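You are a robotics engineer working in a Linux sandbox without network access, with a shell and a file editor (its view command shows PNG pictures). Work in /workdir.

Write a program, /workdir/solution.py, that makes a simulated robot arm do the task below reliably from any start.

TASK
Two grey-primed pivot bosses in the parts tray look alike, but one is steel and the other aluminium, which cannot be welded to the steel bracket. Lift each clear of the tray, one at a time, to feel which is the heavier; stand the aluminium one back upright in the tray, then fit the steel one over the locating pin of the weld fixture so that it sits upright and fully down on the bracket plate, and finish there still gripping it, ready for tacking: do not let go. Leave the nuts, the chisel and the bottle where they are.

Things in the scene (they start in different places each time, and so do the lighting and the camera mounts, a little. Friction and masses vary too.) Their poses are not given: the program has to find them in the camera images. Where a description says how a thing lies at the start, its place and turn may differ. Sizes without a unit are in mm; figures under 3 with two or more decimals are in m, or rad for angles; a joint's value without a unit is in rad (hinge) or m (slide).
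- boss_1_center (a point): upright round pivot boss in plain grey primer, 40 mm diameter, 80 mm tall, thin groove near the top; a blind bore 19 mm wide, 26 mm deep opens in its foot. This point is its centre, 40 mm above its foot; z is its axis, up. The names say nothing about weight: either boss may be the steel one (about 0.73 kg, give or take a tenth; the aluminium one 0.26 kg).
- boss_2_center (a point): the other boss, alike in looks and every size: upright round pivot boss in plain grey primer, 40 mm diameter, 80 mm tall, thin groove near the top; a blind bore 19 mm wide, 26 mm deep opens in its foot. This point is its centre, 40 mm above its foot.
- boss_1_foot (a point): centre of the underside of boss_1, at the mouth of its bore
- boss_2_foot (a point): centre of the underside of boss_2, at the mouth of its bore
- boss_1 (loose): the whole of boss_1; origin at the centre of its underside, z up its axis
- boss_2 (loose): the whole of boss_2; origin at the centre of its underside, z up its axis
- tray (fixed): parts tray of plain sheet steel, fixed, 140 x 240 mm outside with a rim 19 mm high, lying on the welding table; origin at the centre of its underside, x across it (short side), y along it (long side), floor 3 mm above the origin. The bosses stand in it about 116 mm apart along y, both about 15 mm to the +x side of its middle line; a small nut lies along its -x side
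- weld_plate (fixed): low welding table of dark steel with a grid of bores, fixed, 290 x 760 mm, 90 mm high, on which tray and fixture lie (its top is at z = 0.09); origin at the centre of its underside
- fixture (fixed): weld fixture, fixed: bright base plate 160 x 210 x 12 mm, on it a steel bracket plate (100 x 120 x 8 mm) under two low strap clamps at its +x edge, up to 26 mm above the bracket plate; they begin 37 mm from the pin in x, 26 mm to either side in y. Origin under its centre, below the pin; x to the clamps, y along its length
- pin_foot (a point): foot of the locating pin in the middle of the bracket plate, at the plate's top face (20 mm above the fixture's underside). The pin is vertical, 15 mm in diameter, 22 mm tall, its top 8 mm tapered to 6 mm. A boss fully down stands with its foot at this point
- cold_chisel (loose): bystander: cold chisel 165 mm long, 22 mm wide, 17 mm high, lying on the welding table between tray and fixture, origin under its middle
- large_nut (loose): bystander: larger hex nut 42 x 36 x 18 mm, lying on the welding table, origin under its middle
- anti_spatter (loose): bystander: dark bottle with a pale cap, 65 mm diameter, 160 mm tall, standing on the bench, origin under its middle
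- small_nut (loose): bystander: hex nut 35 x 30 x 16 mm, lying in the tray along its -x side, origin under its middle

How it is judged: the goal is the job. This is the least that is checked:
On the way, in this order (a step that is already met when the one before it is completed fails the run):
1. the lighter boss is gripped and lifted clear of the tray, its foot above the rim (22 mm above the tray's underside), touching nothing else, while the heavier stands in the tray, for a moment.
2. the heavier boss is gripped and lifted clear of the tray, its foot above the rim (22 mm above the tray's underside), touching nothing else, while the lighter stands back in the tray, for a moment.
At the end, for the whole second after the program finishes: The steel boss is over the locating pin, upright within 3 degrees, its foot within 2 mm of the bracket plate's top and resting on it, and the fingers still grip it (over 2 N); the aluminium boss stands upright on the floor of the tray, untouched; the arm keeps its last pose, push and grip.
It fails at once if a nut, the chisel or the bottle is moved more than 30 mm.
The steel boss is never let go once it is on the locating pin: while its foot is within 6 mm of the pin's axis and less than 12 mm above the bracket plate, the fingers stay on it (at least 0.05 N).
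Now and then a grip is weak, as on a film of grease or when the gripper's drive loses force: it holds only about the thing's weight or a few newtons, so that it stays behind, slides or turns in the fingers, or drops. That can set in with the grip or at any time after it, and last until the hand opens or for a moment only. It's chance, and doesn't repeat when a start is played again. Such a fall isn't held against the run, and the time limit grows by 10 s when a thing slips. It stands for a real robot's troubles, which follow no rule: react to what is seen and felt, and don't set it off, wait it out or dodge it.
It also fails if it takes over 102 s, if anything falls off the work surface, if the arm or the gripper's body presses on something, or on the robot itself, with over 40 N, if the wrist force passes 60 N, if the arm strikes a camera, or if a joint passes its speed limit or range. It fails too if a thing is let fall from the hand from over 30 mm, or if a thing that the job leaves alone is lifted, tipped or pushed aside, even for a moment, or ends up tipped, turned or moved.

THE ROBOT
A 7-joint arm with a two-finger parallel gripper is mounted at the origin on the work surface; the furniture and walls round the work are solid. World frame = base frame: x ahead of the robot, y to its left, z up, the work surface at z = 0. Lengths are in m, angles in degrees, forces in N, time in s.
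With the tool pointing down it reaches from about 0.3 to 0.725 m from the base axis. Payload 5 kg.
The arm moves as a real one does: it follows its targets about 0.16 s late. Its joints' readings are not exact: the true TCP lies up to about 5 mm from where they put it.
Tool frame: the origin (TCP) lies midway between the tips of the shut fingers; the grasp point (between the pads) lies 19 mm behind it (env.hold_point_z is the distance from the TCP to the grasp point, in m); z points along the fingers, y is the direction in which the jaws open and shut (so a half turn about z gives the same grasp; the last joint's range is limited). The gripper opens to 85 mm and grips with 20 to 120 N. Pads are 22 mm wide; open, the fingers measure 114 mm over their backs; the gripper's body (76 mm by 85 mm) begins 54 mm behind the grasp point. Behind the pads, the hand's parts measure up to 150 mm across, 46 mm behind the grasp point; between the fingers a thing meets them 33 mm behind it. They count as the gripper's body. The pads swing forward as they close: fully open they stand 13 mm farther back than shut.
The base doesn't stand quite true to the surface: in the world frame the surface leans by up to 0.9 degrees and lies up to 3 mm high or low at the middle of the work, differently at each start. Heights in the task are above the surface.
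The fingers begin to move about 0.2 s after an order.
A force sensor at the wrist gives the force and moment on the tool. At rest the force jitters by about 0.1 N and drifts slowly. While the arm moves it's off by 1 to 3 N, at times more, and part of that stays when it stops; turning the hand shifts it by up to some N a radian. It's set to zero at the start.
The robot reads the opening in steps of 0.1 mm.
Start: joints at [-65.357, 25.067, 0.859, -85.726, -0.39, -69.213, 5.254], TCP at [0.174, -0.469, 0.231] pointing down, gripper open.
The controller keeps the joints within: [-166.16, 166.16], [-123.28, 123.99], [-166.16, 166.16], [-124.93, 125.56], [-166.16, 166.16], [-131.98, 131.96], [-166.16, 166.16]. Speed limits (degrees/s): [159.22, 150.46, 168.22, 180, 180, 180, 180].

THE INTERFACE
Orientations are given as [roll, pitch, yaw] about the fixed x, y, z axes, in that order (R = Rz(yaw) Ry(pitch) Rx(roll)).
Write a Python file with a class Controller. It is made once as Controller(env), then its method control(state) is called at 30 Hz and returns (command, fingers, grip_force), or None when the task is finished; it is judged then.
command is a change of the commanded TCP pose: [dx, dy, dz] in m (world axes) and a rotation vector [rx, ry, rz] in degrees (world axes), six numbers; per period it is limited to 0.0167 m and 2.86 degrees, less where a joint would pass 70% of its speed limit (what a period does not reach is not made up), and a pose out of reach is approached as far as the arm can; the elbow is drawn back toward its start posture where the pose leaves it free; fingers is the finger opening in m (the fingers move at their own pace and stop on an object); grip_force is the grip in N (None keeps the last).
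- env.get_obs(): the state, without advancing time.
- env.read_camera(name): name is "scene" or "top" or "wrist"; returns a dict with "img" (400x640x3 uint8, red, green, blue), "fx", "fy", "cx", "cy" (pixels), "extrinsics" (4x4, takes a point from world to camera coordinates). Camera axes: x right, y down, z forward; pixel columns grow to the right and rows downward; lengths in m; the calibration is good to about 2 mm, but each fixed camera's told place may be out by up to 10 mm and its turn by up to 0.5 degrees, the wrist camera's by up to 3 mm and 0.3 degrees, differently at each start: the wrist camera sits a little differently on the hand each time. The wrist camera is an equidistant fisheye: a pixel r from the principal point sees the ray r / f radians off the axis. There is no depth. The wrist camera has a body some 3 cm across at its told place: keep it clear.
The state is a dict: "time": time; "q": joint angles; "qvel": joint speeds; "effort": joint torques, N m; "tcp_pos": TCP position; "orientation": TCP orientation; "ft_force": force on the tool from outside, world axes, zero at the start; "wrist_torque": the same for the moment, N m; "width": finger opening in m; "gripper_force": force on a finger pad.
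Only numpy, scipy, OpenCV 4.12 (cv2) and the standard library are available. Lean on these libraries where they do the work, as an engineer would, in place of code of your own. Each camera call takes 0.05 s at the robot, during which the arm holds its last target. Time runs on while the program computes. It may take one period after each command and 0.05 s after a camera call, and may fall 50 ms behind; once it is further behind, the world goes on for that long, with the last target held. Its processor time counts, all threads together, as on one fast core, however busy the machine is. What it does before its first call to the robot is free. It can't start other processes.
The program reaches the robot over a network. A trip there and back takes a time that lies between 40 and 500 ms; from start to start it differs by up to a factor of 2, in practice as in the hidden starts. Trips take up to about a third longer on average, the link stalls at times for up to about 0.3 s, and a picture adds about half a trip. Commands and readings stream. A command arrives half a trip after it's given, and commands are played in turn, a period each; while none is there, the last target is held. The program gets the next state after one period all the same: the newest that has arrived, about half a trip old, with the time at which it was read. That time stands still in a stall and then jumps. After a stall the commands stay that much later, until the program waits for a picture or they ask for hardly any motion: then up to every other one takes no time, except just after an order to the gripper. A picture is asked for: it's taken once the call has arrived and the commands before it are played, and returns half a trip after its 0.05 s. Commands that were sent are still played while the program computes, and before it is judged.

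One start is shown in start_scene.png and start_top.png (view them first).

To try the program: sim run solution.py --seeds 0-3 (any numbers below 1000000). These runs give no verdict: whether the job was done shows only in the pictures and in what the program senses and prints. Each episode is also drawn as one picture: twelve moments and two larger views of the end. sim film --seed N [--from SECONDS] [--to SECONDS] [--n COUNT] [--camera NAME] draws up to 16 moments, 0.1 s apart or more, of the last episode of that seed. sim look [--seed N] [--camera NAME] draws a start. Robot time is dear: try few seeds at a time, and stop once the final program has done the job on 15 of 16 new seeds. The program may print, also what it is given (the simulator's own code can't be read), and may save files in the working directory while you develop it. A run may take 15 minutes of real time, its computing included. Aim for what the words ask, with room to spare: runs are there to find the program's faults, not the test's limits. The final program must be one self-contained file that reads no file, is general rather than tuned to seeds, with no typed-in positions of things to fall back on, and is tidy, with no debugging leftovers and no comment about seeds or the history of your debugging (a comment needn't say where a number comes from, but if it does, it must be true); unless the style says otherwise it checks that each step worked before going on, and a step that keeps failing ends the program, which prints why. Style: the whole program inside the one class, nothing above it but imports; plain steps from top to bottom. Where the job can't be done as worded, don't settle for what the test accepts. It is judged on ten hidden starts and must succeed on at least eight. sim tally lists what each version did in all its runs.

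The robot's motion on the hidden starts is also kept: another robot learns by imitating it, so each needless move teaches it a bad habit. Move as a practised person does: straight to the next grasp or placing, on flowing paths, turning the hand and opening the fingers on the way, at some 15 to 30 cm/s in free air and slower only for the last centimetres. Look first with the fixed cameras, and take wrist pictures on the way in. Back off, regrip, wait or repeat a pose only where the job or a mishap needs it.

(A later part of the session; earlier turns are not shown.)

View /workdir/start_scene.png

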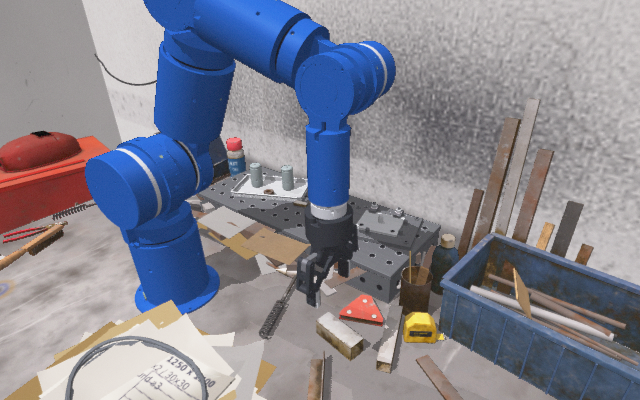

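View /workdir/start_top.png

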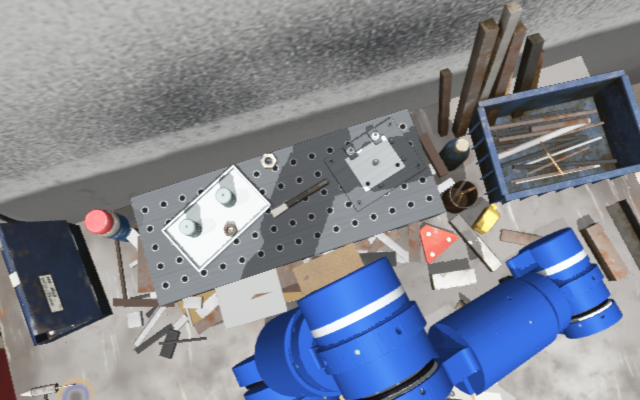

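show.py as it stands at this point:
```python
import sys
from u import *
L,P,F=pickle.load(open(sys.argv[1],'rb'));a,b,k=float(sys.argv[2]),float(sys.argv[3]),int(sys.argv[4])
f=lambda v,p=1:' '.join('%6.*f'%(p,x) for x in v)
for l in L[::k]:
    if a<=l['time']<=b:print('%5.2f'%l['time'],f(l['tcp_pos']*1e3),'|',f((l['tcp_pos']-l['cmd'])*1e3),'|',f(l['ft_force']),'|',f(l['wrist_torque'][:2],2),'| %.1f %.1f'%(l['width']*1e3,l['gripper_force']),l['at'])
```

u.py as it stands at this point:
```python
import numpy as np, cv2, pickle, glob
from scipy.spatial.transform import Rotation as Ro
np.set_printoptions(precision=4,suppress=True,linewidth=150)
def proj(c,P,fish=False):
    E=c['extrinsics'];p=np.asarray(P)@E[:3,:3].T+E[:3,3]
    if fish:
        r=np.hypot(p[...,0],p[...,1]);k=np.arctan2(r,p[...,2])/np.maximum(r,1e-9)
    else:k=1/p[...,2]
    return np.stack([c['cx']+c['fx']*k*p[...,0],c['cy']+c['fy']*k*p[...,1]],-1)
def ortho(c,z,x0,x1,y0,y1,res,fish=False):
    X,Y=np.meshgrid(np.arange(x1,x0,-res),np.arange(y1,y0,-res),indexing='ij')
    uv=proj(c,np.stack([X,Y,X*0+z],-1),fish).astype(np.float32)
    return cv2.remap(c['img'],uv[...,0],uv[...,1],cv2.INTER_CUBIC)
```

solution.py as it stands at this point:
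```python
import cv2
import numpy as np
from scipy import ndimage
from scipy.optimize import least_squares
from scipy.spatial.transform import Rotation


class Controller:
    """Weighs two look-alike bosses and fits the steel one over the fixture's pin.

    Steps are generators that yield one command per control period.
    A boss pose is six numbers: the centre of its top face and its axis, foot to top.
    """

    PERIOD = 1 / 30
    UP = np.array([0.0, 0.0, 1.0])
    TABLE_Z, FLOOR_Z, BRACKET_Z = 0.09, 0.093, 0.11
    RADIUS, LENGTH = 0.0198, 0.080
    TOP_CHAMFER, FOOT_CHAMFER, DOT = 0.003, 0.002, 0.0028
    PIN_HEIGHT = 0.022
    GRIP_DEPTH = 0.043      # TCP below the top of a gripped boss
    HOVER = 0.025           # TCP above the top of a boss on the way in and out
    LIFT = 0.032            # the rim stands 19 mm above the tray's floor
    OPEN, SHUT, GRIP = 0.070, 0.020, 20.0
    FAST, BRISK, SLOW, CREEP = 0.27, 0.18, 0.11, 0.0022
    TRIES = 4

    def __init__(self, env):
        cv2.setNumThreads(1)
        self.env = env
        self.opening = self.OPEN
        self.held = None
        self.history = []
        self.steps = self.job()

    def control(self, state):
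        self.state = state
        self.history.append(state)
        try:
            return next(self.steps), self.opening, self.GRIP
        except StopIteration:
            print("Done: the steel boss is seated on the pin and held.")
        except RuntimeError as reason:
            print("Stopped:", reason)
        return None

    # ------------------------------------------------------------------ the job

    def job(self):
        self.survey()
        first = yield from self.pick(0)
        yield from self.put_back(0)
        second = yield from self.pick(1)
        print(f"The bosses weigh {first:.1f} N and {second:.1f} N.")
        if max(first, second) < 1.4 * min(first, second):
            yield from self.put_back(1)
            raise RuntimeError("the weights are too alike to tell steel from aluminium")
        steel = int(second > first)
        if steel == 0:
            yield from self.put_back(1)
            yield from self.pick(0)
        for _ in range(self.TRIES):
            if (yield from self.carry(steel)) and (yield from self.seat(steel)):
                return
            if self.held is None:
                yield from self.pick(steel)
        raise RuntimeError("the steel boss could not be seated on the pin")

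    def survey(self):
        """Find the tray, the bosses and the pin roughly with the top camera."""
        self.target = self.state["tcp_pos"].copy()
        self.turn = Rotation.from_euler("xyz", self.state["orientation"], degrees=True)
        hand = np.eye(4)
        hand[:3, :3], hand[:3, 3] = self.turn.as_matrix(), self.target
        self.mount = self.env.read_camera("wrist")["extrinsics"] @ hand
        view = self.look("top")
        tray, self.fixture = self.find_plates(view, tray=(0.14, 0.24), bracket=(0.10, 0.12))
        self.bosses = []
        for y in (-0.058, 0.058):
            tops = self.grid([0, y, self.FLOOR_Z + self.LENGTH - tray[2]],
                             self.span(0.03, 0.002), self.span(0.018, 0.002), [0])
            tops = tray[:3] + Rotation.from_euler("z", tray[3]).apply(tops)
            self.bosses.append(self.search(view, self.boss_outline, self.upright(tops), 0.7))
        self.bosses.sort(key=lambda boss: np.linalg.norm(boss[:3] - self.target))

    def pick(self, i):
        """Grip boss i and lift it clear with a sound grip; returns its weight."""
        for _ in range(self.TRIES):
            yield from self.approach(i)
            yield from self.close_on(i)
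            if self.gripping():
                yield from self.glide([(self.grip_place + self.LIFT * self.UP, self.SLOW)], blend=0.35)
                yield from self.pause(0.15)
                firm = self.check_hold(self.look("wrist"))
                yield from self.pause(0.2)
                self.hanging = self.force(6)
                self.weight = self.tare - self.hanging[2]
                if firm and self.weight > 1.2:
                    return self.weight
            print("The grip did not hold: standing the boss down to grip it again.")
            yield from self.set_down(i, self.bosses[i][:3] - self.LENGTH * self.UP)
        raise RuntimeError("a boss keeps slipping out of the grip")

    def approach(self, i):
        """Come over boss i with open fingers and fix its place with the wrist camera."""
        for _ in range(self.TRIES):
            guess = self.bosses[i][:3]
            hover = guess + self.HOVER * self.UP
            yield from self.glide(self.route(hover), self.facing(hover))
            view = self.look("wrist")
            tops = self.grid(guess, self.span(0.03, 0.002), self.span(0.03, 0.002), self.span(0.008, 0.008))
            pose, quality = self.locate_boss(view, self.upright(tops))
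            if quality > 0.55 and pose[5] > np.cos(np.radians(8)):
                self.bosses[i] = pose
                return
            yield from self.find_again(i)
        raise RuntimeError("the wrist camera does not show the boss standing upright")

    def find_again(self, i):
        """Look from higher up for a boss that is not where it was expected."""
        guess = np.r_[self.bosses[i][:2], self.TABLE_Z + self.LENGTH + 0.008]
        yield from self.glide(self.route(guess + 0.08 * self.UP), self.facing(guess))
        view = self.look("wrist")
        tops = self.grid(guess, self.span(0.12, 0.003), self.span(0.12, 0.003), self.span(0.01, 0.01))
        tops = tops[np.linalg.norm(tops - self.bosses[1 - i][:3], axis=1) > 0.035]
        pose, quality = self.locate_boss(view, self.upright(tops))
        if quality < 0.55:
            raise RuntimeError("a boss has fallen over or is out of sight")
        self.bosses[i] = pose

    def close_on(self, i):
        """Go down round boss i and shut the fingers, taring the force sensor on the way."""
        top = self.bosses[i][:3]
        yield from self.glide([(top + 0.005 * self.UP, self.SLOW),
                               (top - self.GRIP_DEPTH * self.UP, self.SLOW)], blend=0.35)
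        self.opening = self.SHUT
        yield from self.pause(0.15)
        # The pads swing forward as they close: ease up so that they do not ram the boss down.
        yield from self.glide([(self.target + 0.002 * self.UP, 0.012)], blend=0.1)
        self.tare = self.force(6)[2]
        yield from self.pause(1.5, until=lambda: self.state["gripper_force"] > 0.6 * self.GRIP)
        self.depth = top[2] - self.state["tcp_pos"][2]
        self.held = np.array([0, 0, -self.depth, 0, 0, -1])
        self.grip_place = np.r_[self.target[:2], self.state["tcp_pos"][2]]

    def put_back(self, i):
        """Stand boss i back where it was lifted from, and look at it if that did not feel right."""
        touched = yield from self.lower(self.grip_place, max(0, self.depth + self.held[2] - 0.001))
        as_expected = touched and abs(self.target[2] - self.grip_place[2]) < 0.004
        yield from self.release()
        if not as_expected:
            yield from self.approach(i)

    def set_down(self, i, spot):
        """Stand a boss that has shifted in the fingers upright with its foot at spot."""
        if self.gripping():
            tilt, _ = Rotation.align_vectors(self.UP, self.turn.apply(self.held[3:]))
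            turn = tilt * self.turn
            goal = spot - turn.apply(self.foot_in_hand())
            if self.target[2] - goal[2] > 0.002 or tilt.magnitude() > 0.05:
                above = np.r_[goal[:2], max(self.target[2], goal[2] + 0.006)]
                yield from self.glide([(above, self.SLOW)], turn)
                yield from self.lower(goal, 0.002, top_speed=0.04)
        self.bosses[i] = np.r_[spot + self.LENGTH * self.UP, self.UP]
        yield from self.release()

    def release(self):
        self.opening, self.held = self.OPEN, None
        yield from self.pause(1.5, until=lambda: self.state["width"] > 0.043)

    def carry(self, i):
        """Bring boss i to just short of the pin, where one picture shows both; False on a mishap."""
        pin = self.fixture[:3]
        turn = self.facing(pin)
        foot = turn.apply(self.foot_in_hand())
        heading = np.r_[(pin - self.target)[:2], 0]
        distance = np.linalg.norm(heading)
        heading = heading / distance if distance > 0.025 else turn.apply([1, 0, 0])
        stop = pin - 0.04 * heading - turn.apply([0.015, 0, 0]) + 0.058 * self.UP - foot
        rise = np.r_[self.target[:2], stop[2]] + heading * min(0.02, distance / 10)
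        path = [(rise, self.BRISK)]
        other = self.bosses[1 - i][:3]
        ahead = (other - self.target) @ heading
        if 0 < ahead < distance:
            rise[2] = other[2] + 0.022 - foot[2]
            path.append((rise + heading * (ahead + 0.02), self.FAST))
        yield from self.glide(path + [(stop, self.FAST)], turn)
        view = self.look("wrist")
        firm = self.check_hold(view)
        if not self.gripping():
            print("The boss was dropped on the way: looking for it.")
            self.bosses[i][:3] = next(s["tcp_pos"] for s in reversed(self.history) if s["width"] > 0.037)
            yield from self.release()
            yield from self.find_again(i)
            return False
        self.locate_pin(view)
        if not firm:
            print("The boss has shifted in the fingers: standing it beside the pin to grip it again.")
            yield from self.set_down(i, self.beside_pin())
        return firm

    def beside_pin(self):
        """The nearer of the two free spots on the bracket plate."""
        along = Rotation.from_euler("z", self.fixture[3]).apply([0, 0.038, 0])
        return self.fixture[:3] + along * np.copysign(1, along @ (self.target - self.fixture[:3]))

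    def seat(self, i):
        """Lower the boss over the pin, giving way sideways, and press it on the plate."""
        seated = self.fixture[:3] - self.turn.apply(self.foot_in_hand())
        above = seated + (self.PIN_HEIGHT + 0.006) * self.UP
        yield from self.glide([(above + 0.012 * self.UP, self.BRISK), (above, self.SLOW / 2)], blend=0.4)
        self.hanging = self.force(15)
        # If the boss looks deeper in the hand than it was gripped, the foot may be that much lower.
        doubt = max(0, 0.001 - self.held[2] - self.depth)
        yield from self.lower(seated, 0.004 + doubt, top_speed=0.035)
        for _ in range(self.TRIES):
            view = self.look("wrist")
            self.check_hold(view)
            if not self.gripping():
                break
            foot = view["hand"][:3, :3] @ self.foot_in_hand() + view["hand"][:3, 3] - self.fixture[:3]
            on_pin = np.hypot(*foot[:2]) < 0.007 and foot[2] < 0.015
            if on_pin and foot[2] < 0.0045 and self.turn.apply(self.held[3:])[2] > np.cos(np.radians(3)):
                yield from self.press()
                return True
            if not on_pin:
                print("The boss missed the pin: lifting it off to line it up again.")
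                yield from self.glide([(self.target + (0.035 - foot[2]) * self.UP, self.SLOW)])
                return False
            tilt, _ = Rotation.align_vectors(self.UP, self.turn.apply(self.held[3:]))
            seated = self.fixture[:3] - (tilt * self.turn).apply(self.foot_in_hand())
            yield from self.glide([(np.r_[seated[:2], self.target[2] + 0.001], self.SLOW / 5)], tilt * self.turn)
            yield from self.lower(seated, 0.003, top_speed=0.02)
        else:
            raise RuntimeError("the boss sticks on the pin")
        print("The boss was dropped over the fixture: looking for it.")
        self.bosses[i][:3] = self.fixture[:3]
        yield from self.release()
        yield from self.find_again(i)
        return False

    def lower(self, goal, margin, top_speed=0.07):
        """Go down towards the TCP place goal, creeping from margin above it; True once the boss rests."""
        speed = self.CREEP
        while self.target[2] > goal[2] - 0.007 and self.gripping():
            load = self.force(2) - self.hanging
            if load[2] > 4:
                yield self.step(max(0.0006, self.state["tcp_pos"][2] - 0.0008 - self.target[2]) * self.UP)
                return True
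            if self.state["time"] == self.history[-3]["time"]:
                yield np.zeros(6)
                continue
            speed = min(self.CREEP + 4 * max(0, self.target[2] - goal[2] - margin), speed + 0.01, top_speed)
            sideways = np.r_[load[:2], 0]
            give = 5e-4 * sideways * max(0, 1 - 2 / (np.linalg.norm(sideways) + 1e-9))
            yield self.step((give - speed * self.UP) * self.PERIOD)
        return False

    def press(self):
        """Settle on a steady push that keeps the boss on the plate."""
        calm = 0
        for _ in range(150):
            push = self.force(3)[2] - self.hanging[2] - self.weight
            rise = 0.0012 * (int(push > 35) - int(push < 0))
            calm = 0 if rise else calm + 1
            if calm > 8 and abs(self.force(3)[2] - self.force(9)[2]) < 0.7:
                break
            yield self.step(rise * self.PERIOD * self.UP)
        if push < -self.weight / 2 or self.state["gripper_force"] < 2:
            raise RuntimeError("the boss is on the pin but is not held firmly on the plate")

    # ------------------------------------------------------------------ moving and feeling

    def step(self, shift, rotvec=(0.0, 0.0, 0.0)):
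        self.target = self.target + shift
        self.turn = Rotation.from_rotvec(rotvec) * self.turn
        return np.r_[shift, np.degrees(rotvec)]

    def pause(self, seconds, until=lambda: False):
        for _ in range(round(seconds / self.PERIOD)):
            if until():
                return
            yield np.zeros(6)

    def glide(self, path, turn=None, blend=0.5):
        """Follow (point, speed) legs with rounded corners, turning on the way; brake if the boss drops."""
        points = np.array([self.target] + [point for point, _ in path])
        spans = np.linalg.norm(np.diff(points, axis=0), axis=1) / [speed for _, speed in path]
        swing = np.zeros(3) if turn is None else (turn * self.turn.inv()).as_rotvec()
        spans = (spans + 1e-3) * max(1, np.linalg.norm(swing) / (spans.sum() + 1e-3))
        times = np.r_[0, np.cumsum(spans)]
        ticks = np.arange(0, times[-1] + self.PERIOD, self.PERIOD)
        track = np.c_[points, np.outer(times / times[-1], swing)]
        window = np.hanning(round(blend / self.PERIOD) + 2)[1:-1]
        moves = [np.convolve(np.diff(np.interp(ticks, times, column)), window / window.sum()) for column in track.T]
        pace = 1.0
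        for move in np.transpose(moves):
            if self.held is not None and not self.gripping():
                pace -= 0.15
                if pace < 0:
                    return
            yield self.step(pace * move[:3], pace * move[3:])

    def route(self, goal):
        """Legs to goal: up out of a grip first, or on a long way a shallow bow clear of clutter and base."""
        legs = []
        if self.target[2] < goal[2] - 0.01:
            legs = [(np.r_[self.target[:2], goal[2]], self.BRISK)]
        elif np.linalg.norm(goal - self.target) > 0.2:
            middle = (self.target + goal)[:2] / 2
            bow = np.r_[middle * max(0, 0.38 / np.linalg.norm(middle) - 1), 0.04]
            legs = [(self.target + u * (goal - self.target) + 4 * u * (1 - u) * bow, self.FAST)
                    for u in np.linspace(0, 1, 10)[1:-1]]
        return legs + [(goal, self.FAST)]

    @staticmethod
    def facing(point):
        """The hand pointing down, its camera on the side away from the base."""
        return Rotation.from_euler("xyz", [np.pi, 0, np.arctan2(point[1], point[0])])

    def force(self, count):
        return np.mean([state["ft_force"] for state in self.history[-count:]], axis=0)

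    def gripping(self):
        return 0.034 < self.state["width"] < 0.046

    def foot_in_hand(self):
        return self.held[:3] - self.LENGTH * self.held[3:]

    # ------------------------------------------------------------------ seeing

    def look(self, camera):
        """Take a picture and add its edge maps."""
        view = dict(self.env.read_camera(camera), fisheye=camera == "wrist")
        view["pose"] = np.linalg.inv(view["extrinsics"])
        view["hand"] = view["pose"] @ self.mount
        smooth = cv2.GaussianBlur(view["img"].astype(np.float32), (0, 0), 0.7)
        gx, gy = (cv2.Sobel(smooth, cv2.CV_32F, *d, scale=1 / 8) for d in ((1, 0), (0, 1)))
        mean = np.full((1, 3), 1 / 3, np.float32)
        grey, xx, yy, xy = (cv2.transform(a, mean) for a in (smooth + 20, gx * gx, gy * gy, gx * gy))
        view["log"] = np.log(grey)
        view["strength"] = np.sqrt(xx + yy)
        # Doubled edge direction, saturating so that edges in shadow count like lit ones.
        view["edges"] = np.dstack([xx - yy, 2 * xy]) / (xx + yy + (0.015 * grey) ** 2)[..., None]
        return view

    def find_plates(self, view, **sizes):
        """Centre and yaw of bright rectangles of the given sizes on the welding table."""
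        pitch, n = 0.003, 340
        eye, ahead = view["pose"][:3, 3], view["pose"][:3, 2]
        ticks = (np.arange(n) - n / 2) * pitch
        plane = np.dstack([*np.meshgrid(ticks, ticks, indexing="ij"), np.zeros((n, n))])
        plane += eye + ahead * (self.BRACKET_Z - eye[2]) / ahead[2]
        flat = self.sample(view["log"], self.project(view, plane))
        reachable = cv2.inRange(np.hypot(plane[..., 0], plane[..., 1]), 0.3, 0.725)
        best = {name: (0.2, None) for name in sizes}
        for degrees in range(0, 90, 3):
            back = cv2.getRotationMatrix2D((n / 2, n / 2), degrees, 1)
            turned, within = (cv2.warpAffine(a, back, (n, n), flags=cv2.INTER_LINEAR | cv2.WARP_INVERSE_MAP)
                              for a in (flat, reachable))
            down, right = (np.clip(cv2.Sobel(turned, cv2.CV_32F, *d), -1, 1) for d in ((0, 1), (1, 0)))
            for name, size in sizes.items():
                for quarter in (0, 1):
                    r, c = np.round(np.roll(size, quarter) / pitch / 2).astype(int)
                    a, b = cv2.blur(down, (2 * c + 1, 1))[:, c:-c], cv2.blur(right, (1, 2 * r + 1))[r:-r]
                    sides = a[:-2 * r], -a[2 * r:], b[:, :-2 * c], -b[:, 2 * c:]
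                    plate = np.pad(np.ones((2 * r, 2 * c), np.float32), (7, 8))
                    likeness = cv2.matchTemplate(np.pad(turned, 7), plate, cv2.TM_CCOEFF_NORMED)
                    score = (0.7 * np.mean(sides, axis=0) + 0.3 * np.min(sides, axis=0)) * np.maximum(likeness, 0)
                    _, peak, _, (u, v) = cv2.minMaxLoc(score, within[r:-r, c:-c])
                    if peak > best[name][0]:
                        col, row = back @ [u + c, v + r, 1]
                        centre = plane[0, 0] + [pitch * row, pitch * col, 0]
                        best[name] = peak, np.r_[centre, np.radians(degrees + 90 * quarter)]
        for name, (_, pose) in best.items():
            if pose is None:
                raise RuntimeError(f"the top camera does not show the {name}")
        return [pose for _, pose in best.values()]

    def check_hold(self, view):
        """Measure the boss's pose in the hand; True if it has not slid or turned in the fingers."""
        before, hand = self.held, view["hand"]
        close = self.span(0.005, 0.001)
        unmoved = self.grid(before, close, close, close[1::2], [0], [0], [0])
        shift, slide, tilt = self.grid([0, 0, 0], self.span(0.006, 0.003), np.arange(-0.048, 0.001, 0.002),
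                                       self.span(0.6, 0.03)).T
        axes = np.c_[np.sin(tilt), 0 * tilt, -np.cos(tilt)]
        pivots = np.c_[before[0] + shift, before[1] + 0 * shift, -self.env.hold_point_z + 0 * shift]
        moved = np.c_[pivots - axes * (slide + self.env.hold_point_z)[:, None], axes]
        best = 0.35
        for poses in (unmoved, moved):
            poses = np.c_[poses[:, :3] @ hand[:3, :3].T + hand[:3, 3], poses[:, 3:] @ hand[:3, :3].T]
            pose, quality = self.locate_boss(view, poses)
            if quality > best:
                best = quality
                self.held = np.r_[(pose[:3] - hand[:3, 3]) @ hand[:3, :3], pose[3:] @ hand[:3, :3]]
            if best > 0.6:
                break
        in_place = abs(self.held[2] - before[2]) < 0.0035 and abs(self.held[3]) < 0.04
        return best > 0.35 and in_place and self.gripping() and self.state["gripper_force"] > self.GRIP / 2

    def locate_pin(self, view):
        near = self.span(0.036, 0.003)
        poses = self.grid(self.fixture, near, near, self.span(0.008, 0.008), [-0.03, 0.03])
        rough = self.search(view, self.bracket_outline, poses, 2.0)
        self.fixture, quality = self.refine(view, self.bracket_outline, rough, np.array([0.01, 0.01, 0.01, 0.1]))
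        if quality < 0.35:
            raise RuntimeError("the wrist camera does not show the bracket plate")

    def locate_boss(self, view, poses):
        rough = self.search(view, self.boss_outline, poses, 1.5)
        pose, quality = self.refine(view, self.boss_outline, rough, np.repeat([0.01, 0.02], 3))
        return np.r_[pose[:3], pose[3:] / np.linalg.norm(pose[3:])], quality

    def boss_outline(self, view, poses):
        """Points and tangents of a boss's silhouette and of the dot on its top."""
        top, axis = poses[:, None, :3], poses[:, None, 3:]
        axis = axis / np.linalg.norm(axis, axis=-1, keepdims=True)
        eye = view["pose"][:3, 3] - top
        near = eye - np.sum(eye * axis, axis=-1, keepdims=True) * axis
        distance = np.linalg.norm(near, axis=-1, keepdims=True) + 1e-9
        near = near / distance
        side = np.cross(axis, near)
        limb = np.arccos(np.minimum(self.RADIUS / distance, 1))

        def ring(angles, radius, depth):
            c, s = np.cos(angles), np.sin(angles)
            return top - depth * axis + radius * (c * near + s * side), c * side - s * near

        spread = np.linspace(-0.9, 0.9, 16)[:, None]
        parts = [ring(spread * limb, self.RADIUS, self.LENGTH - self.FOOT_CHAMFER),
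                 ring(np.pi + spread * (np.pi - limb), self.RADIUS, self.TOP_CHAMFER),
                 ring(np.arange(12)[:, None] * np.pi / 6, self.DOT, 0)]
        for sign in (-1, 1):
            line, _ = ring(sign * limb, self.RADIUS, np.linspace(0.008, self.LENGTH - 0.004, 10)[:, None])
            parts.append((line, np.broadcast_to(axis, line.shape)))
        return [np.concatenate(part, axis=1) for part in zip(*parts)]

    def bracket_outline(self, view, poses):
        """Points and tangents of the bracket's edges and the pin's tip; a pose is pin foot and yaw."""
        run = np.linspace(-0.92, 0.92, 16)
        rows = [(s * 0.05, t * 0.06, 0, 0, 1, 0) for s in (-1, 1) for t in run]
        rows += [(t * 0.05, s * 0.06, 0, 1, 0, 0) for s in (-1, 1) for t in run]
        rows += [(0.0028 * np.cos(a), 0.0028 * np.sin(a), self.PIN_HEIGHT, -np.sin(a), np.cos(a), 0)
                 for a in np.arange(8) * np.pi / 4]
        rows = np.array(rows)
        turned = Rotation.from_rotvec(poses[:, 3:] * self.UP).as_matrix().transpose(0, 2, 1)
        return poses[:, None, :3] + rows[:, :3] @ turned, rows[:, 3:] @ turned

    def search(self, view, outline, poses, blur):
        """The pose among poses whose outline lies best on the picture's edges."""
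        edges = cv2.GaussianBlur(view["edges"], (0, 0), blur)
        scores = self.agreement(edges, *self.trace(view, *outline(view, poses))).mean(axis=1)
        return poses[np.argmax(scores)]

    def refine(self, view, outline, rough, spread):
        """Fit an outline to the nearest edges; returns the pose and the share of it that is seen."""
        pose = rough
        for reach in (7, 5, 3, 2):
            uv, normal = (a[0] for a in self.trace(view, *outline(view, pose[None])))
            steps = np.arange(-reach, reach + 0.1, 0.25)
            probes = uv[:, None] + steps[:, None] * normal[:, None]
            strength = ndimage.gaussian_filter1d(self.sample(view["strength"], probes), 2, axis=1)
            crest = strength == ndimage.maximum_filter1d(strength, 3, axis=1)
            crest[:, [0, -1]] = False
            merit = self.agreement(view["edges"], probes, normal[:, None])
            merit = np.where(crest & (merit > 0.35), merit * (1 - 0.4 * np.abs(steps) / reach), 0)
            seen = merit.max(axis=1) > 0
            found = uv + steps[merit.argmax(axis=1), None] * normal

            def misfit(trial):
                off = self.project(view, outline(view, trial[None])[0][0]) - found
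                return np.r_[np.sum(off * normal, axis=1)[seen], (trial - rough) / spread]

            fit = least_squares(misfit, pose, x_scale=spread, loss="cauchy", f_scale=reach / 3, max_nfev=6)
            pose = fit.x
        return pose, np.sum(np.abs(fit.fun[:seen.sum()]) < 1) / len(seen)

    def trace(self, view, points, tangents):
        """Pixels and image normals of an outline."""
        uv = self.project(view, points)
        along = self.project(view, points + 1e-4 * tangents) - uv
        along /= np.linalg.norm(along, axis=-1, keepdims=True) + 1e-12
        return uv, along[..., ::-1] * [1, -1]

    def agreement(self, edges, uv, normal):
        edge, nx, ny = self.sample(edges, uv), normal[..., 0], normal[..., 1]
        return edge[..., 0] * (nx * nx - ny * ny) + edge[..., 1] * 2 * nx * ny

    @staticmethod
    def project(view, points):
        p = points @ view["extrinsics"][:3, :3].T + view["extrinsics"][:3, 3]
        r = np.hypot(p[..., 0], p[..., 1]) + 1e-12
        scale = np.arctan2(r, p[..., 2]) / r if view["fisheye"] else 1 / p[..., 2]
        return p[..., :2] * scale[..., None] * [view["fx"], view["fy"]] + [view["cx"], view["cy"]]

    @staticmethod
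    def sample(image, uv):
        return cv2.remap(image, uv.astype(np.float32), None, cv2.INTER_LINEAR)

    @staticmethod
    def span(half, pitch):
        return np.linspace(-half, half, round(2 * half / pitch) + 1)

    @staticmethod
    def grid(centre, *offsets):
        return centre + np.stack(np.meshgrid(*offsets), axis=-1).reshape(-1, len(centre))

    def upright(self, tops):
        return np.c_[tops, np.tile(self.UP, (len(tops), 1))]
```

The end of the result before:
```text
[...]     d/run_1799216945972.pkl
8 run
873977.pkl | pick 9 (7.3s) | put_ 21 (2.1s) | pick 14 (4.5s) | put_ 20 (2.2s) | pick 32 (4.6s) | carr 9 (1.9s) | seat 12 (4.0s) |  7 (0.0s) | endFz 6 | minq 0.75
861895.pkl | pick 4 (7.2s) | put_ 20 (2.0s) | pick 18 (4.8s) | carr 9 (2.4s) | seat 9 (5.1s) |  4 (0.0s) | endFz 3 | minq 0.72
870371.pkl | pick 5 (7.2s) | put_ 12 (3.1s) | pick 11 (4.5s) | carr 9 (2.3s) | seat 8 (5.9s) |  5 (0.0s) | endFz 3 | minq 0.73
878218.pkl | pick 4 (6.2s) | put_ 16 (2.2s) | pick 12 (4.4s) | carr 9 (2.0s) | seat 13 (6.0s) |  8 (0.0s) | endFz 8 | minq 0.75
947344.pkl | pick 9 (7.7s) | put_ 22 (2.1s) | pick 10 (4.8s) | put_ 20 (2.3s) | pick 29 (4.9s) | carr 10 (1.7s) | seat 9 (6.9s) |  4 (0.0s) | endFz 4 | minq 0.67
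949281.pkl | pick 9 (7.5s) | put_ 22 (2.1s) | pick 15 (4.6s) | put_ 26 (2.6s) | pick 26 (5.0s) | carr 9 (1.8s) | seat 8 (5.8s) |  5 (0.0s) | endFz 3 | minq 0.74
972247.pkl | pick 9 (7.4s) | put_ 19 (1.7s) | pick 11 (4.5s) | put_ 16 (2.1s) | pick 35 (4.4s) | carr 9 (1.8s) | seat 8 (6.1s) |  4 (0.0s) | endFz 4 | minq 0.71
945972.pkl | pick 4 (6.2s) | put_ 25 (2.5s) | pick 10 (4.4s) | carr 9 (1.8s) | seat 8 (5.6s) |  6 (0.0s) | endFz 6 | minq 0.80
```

```bash
cd /workdir; sed -i 's/0.11, 0.0022$/0.11, 0.0025/; s/max(0.0006, self.state\["tcp_pos"\]\[2\] - 0.0008 - /max(0.0005, self.state["tcp_pos"][2] - 0.0011 - /' solution.py
cat > emu.sh <<'E'
(cat solution.py wrap.txt; echo "AT,D,N,W='$2',$3,$4,$5"; cat emu.txt) > emu_$1.py; sim run emu_$1.py --seeds $1 | grep -v ' boss \[.*q 0.[6-9]\|q 1.00\|held \[.*True' > emu_$1.log
E
bash emu.sh 12 carry 25 2 0.045 & bash emu.sh 16 seat 32 3 0.045 & bash emu.sh 11 pick/glide 1 25 0.042 & bash emu.sh 7 carry 1 12 0.05 & wait; cat emu_{12,16,11,7}.log
```

```text
seed 12: ran (18.91 s, 0.84 s of it while the program computed)
  peaks (forces smoothed over 0.04 s; joint_speed as a share of its limit): {'wrist_N': 18.0, 'joint_speed': 0.22}
  printed:
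      8.1 lower True [-0.0673 -0.3102 -0.0578] lat 1.2
    The bosses weigh 2.2 N and 6.9 N.
      14.6 boss [ 0.4044  0.1215  0.2428 -0.0104  0.0088  0.9999] q 0.34
      14.6 boss [0.4049 0.122  0.2439 0.0699 0.0342 0.9965] q 0.34
         held [-0.      0.0005 -0.0421 -0.0086  0.002  -1.    ] False
    The boss was dropped on the way: looking for it.
      16.9 boss [ 0.3754  0.0761  0.1923  0.1081 -0.0365  0.9997] q 0.41
    Stopped: a boss has fallen over or is out of sight
    d/run_1799217104660.pkl
seed 12 drawn, picture: /workdir/pics/film_30_12.png
1 run
seed 16: ran (23.73 s, 0.52 s of it while the program computed)
  peaks (forces smoothed over 0.04 s; joint_speed as a share of its limit): {'wrist_N': 46.29, 'joint_speed': 0.22}
  printed:
      8.2 lower True [-0.2004 -0.3362 -0.1769] lat 1.1
    The bosses weigh 2.7 N and 6.7 N.
      15.0 brac [0.354  0.2505 0.1149 0.7367] q 0.85
      16.8 lower True [ 2.075   0.8517 23.8089] lat 1.4
      16.8 boss [ 0.3522  0.2489  0.2016 -0.0103 -0.0197  0.9998] q 0.52
         held [-0.0062 -0.     -0.0236  0.0203  0.0008 -0.9998] False
    Stopped: the boss is on the pin but is not held firmly on the plate
    d/run_1799217128511.pkl
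seed 16 drawn, picture: /workdir/pics/film_33_16.png
1 run
seed 11: ran (28.19 s, 0.28 s of it while the program computed)
  peaks (forces smoothed over 0.04 s; joint_speed as a share of its limit): {'wrist_N': 17.34, 'joint_speed': 0.21}
  printed:
         held [ 0.0002 -0.0002 -0.0362 -0.0087 -0.0116 -0.9999] False
    The grip did not hold: standing the boss down to grip it again.
      7.5 lower True [ 1.0399 -0.2207 28.2726] lat 0.9
      14.1 lower True [ 0.246  -0.2878  0.0347] lat 2.2
    The bosses weigh 2.8 N and 6.7 N.
      21.5 brac [ 0.4954 -0.1758  0.11    0.6484] q 0.74
      26.1 lower True [-0.4078 -0.2951  0.1959] lat 4.0
    Done: the steel boss is seated on the pin and held.
    d/run_1799217150123.pkl
seed 11 drawn, picture: /workdir/pics/film_32_11.png
1 run
seed 7: ran (29.52 s, 0.85 s of it while the program computed)
  peaks (forces smoothed over 0.04 s; joint_speed as a share of its limit): {'wrist_N': 23.27, 'joint_speed': 0.21}
  printed:
      8.9 lower True [-1.1518 -1.3035 -0.4026] lat 0.8
    The bosses weigh 2.4 N and 7.2 N.
      14.8 boss [ 0.3704  0.3138  0.2636 -0.005  -0.0048  1.    ] q 0.20
      14.8 boss [0.3652 0.3128 0.2362 0.4006 0.2439 0.8853] q 0.33
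         held [ 0.0017 -0.0003 -0.043  -0.0072  0.0062 -1.    ] False
    The boss was dropped on the way: looking for it.
      22.8 brac [ 0.534  -0.1266  0.113   0.6293] q 0.72
      27.4 lower True [ 0.2525 -0.4815  2.6089] lat 1.8
    Done: the steel boss is seated on the pin and held.
    d/run_1799217146825.pkl
seed 7 drawn, picture: /workdir/pics/film_31_7.png
1 run
```

```bash
cd /workdir; python3 show.py d/run_1799217128511.pkl 15.9 24 4; python3 -c "
from u import *
from solution import Controller
c=Controller(None);J=[]
for f,ks in (('d/run_1799217128511.pkl',(-1,)),('d/run_1799217150123.pkl',(1,)),('d/run_1799217104660.pkl',(-1,))):
  L,P,F=pickle.load(open(f,'rb'))
  for k in ks:
    i,n,ps,q=F[k];w=P[i];print(ps,q);uv=c.project(w,getattr(c,n)(w,ps[None])[0][0]);g=cv2.resize(cv2.convertScaleAbs(w['img'][...,::-1],alpha=1.4),None,fx=3,fy=3,interpolation=cv2.INTER_CUBIC)
    for u in uv:cv2.circle(g,(int(u[0]*3+2),int(u[1]*3+2)),1,(0,0,255),-1)
    J.append(cv2.getRectSubPix(g,(600,680),tuple(uv.mean(0)*3)))
cv2.imwrite('m.png',np.hstack(J))"
```

View /workdir/m.png

```text
16.00  352.9  214.9  202.5 |   -1.5  -36.0   17.1 |    1.2    0.2   -6.3 |  -0.00  -0.04 | 39.6 21.2 seat/glide
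16.14  354.6  235.3  196.1 |    0.3  -15.7   13.9 |    1.6    1.4   -6.7 |   0.11  -0.05 | 39.6 21.2 seat/glide
16.27  353.7  247.8  189.1 |   -0.7   -3.2    7.2 |    0.7    1.1   -7.2 |   0.12  -0.04 | 39.6 21.2 seat/glide
16.40  353.1  253.7  184.4 |   -1.3    2.7    5.9 |    0.7    2.2   -6.9 |   0.15   0.00 | 39.6 21.1 seat/lower/lower
16.53  354.7  252.0  183.3 |    0.3    1.0    9.4 |    0.8    1.1   -6.7 |   0.06  -0.00 | 39.6 21.2 seat/lower/lower
16.68  355.8  249.5  182.2 |    1.4   -1.5   13.0 |    0.6    0.4   -6.4 |   0.01   0.01 | 39.6 21.2 seat/lower/lower
16.80  356.2  251.2  179.0 |    1.8    0.3   14.5 |    0.3    0.5   -0.0 |   0.03   0.00 | 41.0 0.0 seat/lower/lower
17.31  355.6  251.5  172.2 |    1.3    0.5   -5.2 |    4.8    3.1   -0.6 |   0.45  -0.94 | 39.1 20.2 seat/press
17.45  354.0  250.5  173.7 |   -0.4   -0.5   -3.5 |    4.1    2.6   -7.9 |   0.40  -0.82 | 39.1 21.1 seat/press
17.58  354.3  250.8  176.2 |   -0.1   -0.2   -0.9 |    3.5    2.1   -7.5 |   0.31  -0.73 | 39.1 21.1 seat/press
17.73  354.7  250.6  177.5 |    0.3   -0.3    0.6 |    2.8    2.6   -7.5 |   0.41  -0.52 | 39.1 21.1 seat/press
17.86  354.8  250.7  178.4 |    0.4   -0.3    1.6 |    2.6    2.2   -7.4 |   0.35  -0.52 | 39.1 21.1 seat/press
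17.99  354.8  251.0  179.1 |    0.5    0.0    2.5 |    2.4    1.5   -7.5 |   0.25  -0.48 | 39.1 21.1 seat/press
18.12  355.0  251.2  179.8 |    0.6    0.2    3.4 |    1.9    1.7   -6.2 |   0.21  -0.33 | 39.1 21.2 seat/press
18.26  354.9  251.0  179.1 |    0.5   -0.0    2.8 |    2.5    1.5   -6.6 |   0.26  -0.42 | 39.1 21.2 seat/press
18.38  354.5  250.7  177.7 |    0.2   -0.3    1.6 |    3.1    2.1   -6.1 |   0.34  -0.56 | 39.1 21.2 seat/press
18.51  354.4  250.5  177.1 |   -0.0   -0.4    1.1 |    2.9    2.2   -6.3 |   0.38  -0.62 | 39.1 21.2 seat/press
18.66  354.3  250.5  176.9 |   -0.1   -0.5    1.1 |    3.1    2.3   -5.9 |   0.39  -0.64 | 39.1 21.2 seat/press
18.78  354.2  250.4  176.7 |   -0.2   -0.6    1.1 |    3.2    2.2   -6.1 |   0.41  -0.66 | 39.1 21.2 seat/press
18.88  354.1  250.4  176.6 |   -0.2   -0.6    1.1 |    3.3    2.3   -6.1 |   0.42  -0.69 | 39.1 21.2 seat/press
19.04  354.0  250.3  176.3 |   -0.3   -0.7    1.0 |    3.3    2.5   -6.1 |   0.43  -0.71 | 39.1 21.2 seat/press
19.19  353.9  250.2  176.1 |   -0.4   -0.8    1.0 |    3.4    2.4   -6.0 |   0.46  -0.73 | 39.1 21.2 seat/press
19.32  353.8  250.1  176.0 |   -0.5   -0.9    1.0 |    3.4    2.6   -6.0 |   0.46  -0.74 | 39.1 21.2 seat/press
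19.43  353.8  250.1  175.9 |   -0.6   -0.9    1.0 |    3.6    2.7   -5.9 |   0.48  -0.76 | 39.1 21.2 seat/press
19.57  353.7  250.0  175.7 |   -0.7   -1.0    1.0 |    3.7    2.7   -5.8 |   0.48  -0.77 | 39.1 21.1 seat/press
19.72  354.1  250.4  175.5 |   -0.2   -0.6    0.9 |    3.1    2.1   -6.0 |   0.38  -0.65 | 39.1 21.1 seat/press
19.85  354.2  250.4  175.3 |   -0.2   -0.5    0.9 |    3.1    2.1   -6.1 |   0.36  -0.62 | 39.1 21.1 seat/press
19.99  354.3  250.5  175.1 |   -0.1   -0.5    0.9 |    2.8    2.2   -6.3 |   0.34  -0.59 | 39.1 21.1 seat/press
20.12  354.3  250.6  175.0 |   -0.0   -0.4    0.9 |    2.9    2.1   -6.2 |   0.33  -0.58 | 39.1 21.1 seat/press
20.26  354.4  250.6  174.8 |    0.0   -0.4    0.9 |    2.9    2.2   -6.3 |   0.33  -0.56 | 39.1 21.1 seat/press
20.35  354.4  250.6  174.7 |    0.0   -0.4    1.0 |    2.8    2.1   -6.1 |   0.33  -0.56 | 39.1 21.1 seat/press
20.51  354.4  250.6  174.5 |    0.1   -0.4    1.0 |    2.7    2.0   -6.2 |   0.33  -0.56 | 39.1 21.1 seat/press
20.66  354.4  250.6  174.3 |    0.1   -0.4    0.9 |    2.8    2.1   -6.1 |   0.33  -0.55 | 39.1 21.1 seat/press
20.78  354.4  250.6  174.2 |    0.1   -0.3    1.0 |    2.9    2.1   -6.2 |   0.33  -0.55 | 39.1 21.1 seat/press
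20.93  354.4  250.6  174.0 |    0.1   -0.3    0.9 |    2.8    2.0   -6.1 |   0.33  -0.55 | 39.1 21.1 seat/press
21.05  354.4  250.6  173.9 |    0.1   -0.3    1.0 |    2.8    1.9   -6.1 |   0.32  -0.55 | 39.1 21.1 seat/press
21.15  354.4  250.6  173.8 |    0.1   -0.3    1.0 |    2.7    2.0   -6.1 |   0.33  -0.54 | 39.1 21.1 seat/press
21.28  354.5  250.6  173.6 |    0.1   -0.3    1.0 |    2.6    2.2   -6.2 |   0.33  -0.55 | 39.1 21.1 seat/press
21.45  354.5  250.7  173.4 |    0.1   -0.3    1.0 |    2.6    2.0   -6.1 |   0.33  -0.55 | 39.1 21.1 seat/press
21.57  354.5  250.7  173.3 |    0.1   -0.3    1.0 |    2.6    2.1   -6.2 |   0.33  -0.55 | 39.1 21.1 seat/press
21.72  354.5  250.7  173.1 |    0.1   -0.3    1.0 |    2.8    2.1   -6.1 |   0.33  -0.55 | 39.1 21.1 seat/press
21.86  354.5  250.7  172.9 |    0.1   -0.3    1.0 |    2.6    2.2   -6.1 |   0.32  -0.55 | 39.1 21.1 seat/press
21.99  354.5  250.7  172.8 |    0.1   -0.3    1.0 |    2.7    2.0   -6.2 |   0.32  -0.54 | 39.1 21.1 seat/press
22.12  354.5  250.7  172.6 |    0.1   -0.3    1.0 |    2.8    2.2   -5.0 |   0.36  -0.55 | 39.1 21.2 seat/press
22.24  354.6  250.8  172.6 |    0.2   -0.2    1.0 |    3.1    2.4   -3.3 |   0.38  -0.56 | 39.1 21.3 
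[0.3526 0.2495 0.1956 0.0092 0.0059 0.9999] 0.859375
[ 0.4626  0.1724  0.2012 -0.0168  0.0061  0.9998] 0.625
[ 0.3754  0.0761  0.1923  0.1081 -0.0365  0.9997] 0.40625
```

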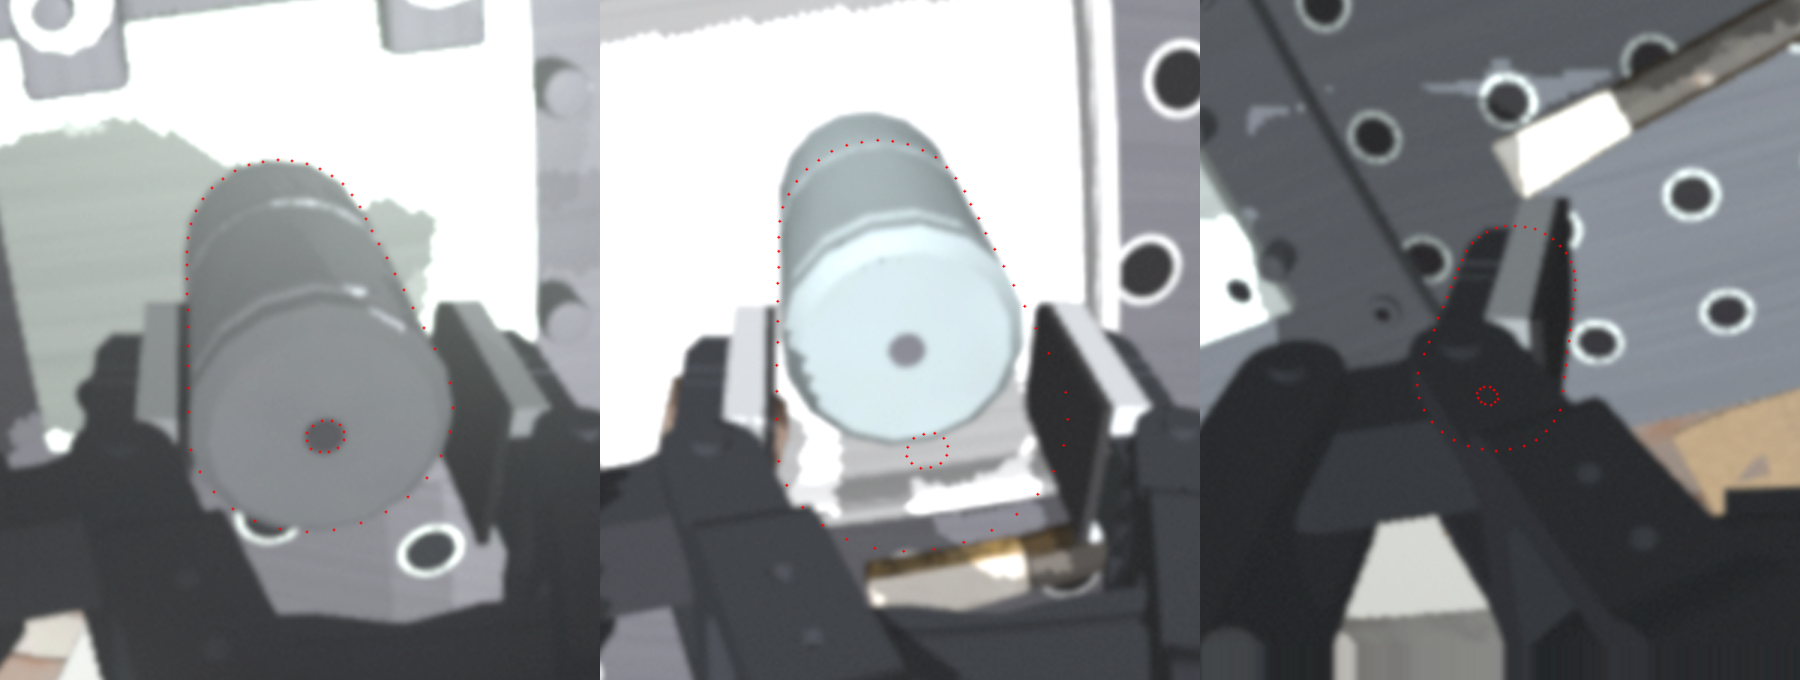

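```bash
cd /workdir; python3 - <<'E'
s=open('solution.py').read()
def R(a,b):
    global s
    assert s.count(a)==1,a
    s=s.replace(a,b)
R("""        self.held = None
        self.history = []
""","""        self.state, self.history = None, []
        self.target = self.turn = None      # commanded TCP place and rotation
        self.mount = None                   # hand frame to wrist camera frame
        self.bosses = self.fixture = None   # two boss poses; pin foot and bracket yaw
        self.held = None                    # pose of the gripped boss in the hand frame
        self.grip_place = self.depth = None  # TCP when the fingers shut, and how far below the boss's top
        self.tare = self.hanging = self.weight = None
""")
R("""        first = yield from self.pick(0)
""","""        rough = self.bosses[0][:2].copy()
        first = yield from self.pick(0)
        # The top camera is off by about the same amount for everything it saw.
        for pose in (self.bosses[1], self.fixture):
            pose[:2] += self.bosses[0][:2] - rough
""")
a=s.index("    def seat");b=s.index("    def lower")
s=s[:a]+'''    def seat(self, i):
        """Lower boss i over the pin and press it on the plate; False if it has to be lined up anew."""
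        seated = self.fixture[:3] - self.turn.apply(self.foot_in_hand())
        above = seated + (self.PIN_HEIGHT + 0.006) * self.UP
        yield from self.glide([(above + 0.012 * self.UP, self.BRISK), (above, self.SLOW / 2)], blend=0.4)
        self.hanging = self.force(15)
        # A boss that looks deeper in the hand than it was gripped may reach the plate that much sooner.
        margin = 0.004 + max(0, 0.001 - self.held[2] - self.depth)
        for _ in range(self.TRIES):
            yield from self.lower(seated, margin, top_speed=0.035)
            depth_before = self.held[2]
            view = self.look("wrist")
            self.check_hold(view)
            if not self.gripping():
                yield from self.recover_drop(i)
                return False
            foot = view["hand"][:3] @ np.r_[self.foot_in_hand(), 1] - self.fixture[:3]
            if np.hypot(*foot[:2]) > 0.009:
                print("The boss missed the pin: lifting it off to line it up again.")
                yield from self.glide([(self.target + (0.035 - foot[2]) * self.UP, self.SLOW)])
                return False
            tilt = self.righting()
            if foot[2] < 0.0045 and tilt.magnitude() < np.radians(3) and abs(self.held[2] - depth_before) < 0.004:
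                yield from self.press()
                return True
            print("The boss is not straight down yet: correcting without letting go.")
            turn = tilt * self.turn
            seated = self.fixture[:3] - turn.apply(self.foot_in_hand())
            yield from self.glide([(np.r_[seated[:2], self.target[2] + 0.001], self.SLOW / 5)], turn)
        raise RuntimeError("the boss sticks on the pin")

'''+s[b:]
R("""            print("The boss was dropped on the way: looking for it.")
            self.bosses[i][:3] = next(s["tcp_pos"] for s in reversed(self.history) if s["width"] > 0.037)
            yield from self.release()
            yield from self.find_again(i)
""","""            yield from self.recover_drop(i)
""")
R('''    def beside_pin''','''    def recover_drop(self, i):
        """Open the hand and find boss i near the place where it was last held."""
        print("The boss was dropped: looking for it.")
        self.bosses[i][:3] = next(s["tcp_pos"] for s in reversed(self.history) if s["width"] > 0.037)
        yield from self.release()
        yield from self.find_again(i)

    def beside_pin''')
R("""            tilt, _ = Rotation.align_vectors(self.UP, self.turn.apply(self.held[3:]))
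            turn = tilt""","""            tilt = self.righting()
            turn = tilt""")
R('''    def foot_in_hand''','''    def righting(self):
        """The rotation that would stand the held boss upright."""
        return Rotation.align_vectors(self.UP, self.turn.apply(self.held[3:]))[0]

    def foot_in_hand''')
R("np.arange(-0.048, 0.001, 0.002)","np.arange(-0.052, 0.003, 0.002)")
R("""        best = 0.35
""","""        best = 0.3
""")
R("return best > 0.35 and","return best > 0.45 and")
R("""        self.fixture, quality = self.refine(view, self.bracket_outline, rough, np.array([0.01, 0.01, 0.01, 0.1]))
        if quality < 0.35:""","""        self.fixture, seen = self.refine(view, self.bracket_outline, rough, np.array([0.01, 0.01, 0.01, 0.1]))
        if seen.mean() < 0.35:""")
R("""        rough = self.search(view, self.boss_outline, poses, 1.5)
        pose, quality = self.refine(view, self.boss_outline, rough, np.repeat([0.01, 0.02], 3))
""","""        \"\"\"The best boss pose near one of poses, and a quality from 0 to 1, halved if its dot is not seen.\"\"\"
        rough = self.search(view, self.boss_outline, poses, 1.5)
        pose, seen = self.refine(view, self.boss_outline, rough, np.repeat([0.01, 0.02], 3))
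        quality = seen.mean() * (1 if seen[:12].mean() >= 0.5 else 0.5)
""")
R("""        parts = [ring(spread * limb, self.RADIUS, self.LENGTH - self.FOOT_CHAMFER),
                 ring(np.pi + spread * (np.pi - limb), self.RADIUS, self.TOP_CHAMFER),
                 ring(np.arange(12)[:, None] * np.pi / 6, self.DOT, 0)]
""","""        parts = [ring(np.arange(12)[:, None] * np.pi / 6, self.DOT, 0),
                 ring(spread * limb, self.RADIUS, self.LENGTH - self.FOOT_CHAMFER),
                 ring(np.pi + spread * (np.pi - limb), self.RADIUS, self.TOP_CHAMFER)]
""")
R("of a boss's silhouette and of the dot on its top.","of the dot on a boss's top (the first twelve) and of its silhouette.")
R("returns the pose and the share of it that is seen.","returns the pose and which of its points lie on an edge.")
R("""        return pose, np.sum(np.abs(fit.fun[:seen.sum()]) < 1) / len(seen)
""","""        seen[seen] = np.abs(fit.fun[:seen.sum()]) < 1
        return pose, seen
""")
open('solution.py','w').write(s)
w=open('wrap.txt').read()
w=w.replace("p,q=super().refine(view,o,rough,spread); s.F","p,m=super().refine(view,o,rough,spread); q=m.mean(); s.F").replace("'q %.2f'%q); return p,q","'q %.2f'%q,'dot',m[:12].sum()); return p,m")
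open('wrap.txt','w').write(w)
E
cat > t7.py <<'E'
from u import *
from solution import Controller
class Env:
    hold_point_z=.0187
    def read_camera(s,n):return s.p
e=Env();c=Controller(e);c.mount=np.eye(4)
def V(p):e.p=p;v=c.look('wrist');v['hand']=p['hand'];return v
D=[]
for f in sorted(glob.glob('d/run_*')):
    L,P,F=pickle.load(open(f,'rb'))
    for i,n,ps,q in F:
        if n[:2]=='bo':
            p,m=c.refine(V(P[i]),c.boss_outline,ps,np.repeat([.01,.02],3));D.append((m[:12].sum(),round(m.mean(),2),f[-10:],i))
print(len(D),np.bincount([d[0] for d in D]));print([d for d in D if d[0]<9 or d[1]<.62])
L,P,F=pickle.load(open('d/run_1799217150123.pkl','rb'))
c.held=np.array([0,0,-.043,0,0,-1]);c.state=dict(width=.04,gripper_force=20);print(c.check_hold(V(P[2])),c.held)
E
python3 t7.py
cat > emu2.txt <<'E'
class Emu(Logged):
    """Emulated turn in the fingers: grip with a tilted hand, then level the hand."""
    n=0
    def close_on(s,i):
        s.n+=1; s.mode=s.n in (1,3)
        if not s.mode:
            yield from super().close_on(i); return
        t0=s.turn; t=t0*Rotation.from_euler('y',12 if s.n==1 else -10,degrees=True)
        top=s.bosses[i][:3]; g=top-(.02 if s.n==1 else .012)*s.UP
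        yield from s.glide([(top+.01*s.UP,.1),(g+t.apply([0,0,.0187]),.1)],t); yield from s.pause(.4)
        s.tare=s.force(6)[2]; s.opening=s.SHUT; yield from s.pause(.9)
        s.depth=.043; s.held=np.array([0,0,-.043,0,0,-1]); s.grip_place=top-.043*s.UP
        yield from s.glide([(s.target+.015*s.UP,.05)]); yield from s.glide([(s.grip_place+.028*s.UP,.05)],t0)
        s.hide=s.n==3
    def check_hold(s,v):
        if getattr(s,'hide',0): s.hide=0; return True
        return super().check_hold(v)
Controller=Emu
E
cat solution.py wrap.txt emu2.txt > dev2.py; (sim run dev2.py --seeds 12 > o.log) & bash emu.sh 16 seat 32 3 0.045 & wait; cat o.log emu_16.log
```

```text
215 [  6   0   1   0   3   2   0   0   5   4   9  14 171]
[(np.int64(8), np.float64(0.91), '289496.pkl', 1), (np.int64(8), np.float64(0.89), '587405.pkl', 1), (np.int64(8), np.float64(0.73), '587405.pkl', 5), (np.int64(8), np.float64(0.83), '899972.pkl', 6), (np.int64(2), np.float64(0.22), '408534.pkl', 5), (np.int64(0), np.float64(0.42), '408534.pkl', 5), (np.int64(0), np.float64(0.33), '408534.pkl', 6), (np.int64(5), np.float64(0.25), '416544.pkl', 5), (np.int64(0), np.float64(0.19), '416544.pkl', 5), (np.int64(4), np.float64(0.42), '416544.pkl', 6), (np.int64(5), np.float64(0.69), '870371.pkl', 6), (np.int64(8), np.float64(0.92), '972247.pkl', 5), (np.int64(12), np.float64(0.34), '104660.pkl', 5), (np.int64(12), np.float64(0.41), '104660.pkl', 5), (np.int64(0), np.float64(0.34), '104660.pkl', 6), (np.int64(0), np.float64(0.52), '128511.pkl', 6), (np.int64(0), np.float64(0.19), '146825.pkl', 5), (np.int64(4), np.float64(0.36), '146825.pkl', 5), (np.int64(4), np.float64(0.62), '150123.pkl', 2)]
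False [ 0.0001  0.0007 -0.0076  0.0086 -0.0062 -0.9999]
seed 12: ran (42.93 s, 0.54 s of it while the program computed)
  peaks (forces smoothed over 0.04 s; joint_speed as a share of its limit): {'wrist_N': 19.81, 'joint_speed': 0.37}
  printed:
      3.1 boss [ 0.5796 -0.228   0.1812 -0.0104 -0.002   0.9999] q 0.92 dot 12
      7.9 boss [ 0.584  -0.2304  0.2091  0.0498 -0.0041  0.9998] q 0.42 dot 10
      7.9 boss [ 0.5844 -0.2306  0.2095  0.1761 -0.0683  0.9805] q 0.84 dot 12
         held [ 0.005   0.0006 -0.0371  0.1934 -0.0002 -0.9811] False
    The grip did not hold: standing the boss down to grip it again.
      11.5 lower True [ 0.1503 -0.4173  0.5257] lat 1.6
      12.7 boss [ 0.5803 -0.2274  0.1818 -0.0088 -0.002   0.9999] q 0.94 dot 12
      15.3 boss [ 0.58   -0.2265  0.2141 -0.0164  0.0044  0.9999] q 0.75 dot 12
         held [-0.0012  0.0006 -0.0419 -0.0123  0.0014 -0.9999] True
      17.5 lower True [-0.0571 -0.6881  0.0511] lat 1.2
      19.2 boss [ 0.535  -0.1257  0.1801 -0.0082 -0.0004  1.    ] q 0.98 dot 12
    The bosses weigh 2.3 N and 7.1 N.
      26.2 boss [ 0.3709  0.19    0.2381 -0.146  -0.1017  0.9996] q 0.86 dot 12
         held [-0.0024  0.0005 -0.0296 -0.1733  0.0045 -0.9849] False
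      26.2 brac [0.3646 0.2387 0.113  0.4383] q 0.71 dot 8
    The boss has shifted in the fingers: standing it beside the pin to grip it again.
      30.5 lower True [ 0.2193 -0.2574 -0.0078] lat 1.8
      32.0 boss [0.3814 0.2051 0.1949 0.0012 0.0032 1.    ] q 0.86 dot 12
      34.9 boss [ 0.3817  0.2058  0.2261 -0.005  -0.0034  1.    ] q 0.80 dot 12
         held [-0.0003  0.0002 -0.0408  0.0006 -0.0029 -1.    ] True
      36.1 boss [ 0.3742  0.1987  0.255  -0.0134 -0.0008  0.9999] q 0.84 dot 12
         held [-0.0001  0.0002 -0.0411  0.0015 -0.006  -1.    ] True
      36.1 brac [0.3646 0.239  0.1128 0.4403] q 0.72 dot 7
      40.8 lower True [ 0.0065 -0.3622  0.5389] lat 2.7
      40.8 boss [0.3644 0.2391 0.1932 0.0009 0.005  1.    ] q 0.84 dot 12
         held [-0.0002  0.0002 -0.0411  0.0048 -0.0037 -1.    ] True
    Done: the steel boss is seated on the pin and held.
    d/run_1799217392970.pkl
seed 12 drawn, picture: /workdir/pics/film_34_12.png
1 run
seed 16: ran (21.97 s, 0.41 s of it while the program computed)
  peaks (forces smoothed over 0.04 s; joint_speed as a share of its limit): {'wrist_N': 45.61, 'joint_speed': 0.2}
  printed:
      7.9 lower True [-0.2376 -0.286  -0.1567] lat 1.1
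    The bosses weigh 2.8 N and 6.8 N.
      14.8 brac [0.3539 0.2505 0.1148 0.7382] q 0.75 dot 5
      16.7 lower True [ 1.6535  0.5203 19.7977] lat 1.4
         held [-0.0046 -0.0002 -0.0278  0.0219  0.0001 -0.9998] False
    The boss is not straight down yet: correcting without letting go.
      19.9 lower True [ 0.4447 -0.0753  1.3858] lat 2.4
    Done: the steel boss is seated on the pin and held.
    d/run_1799217341098.pkl
seed 16 drawn, picture: /workdir/pics/film_35_16.png
1 run
```

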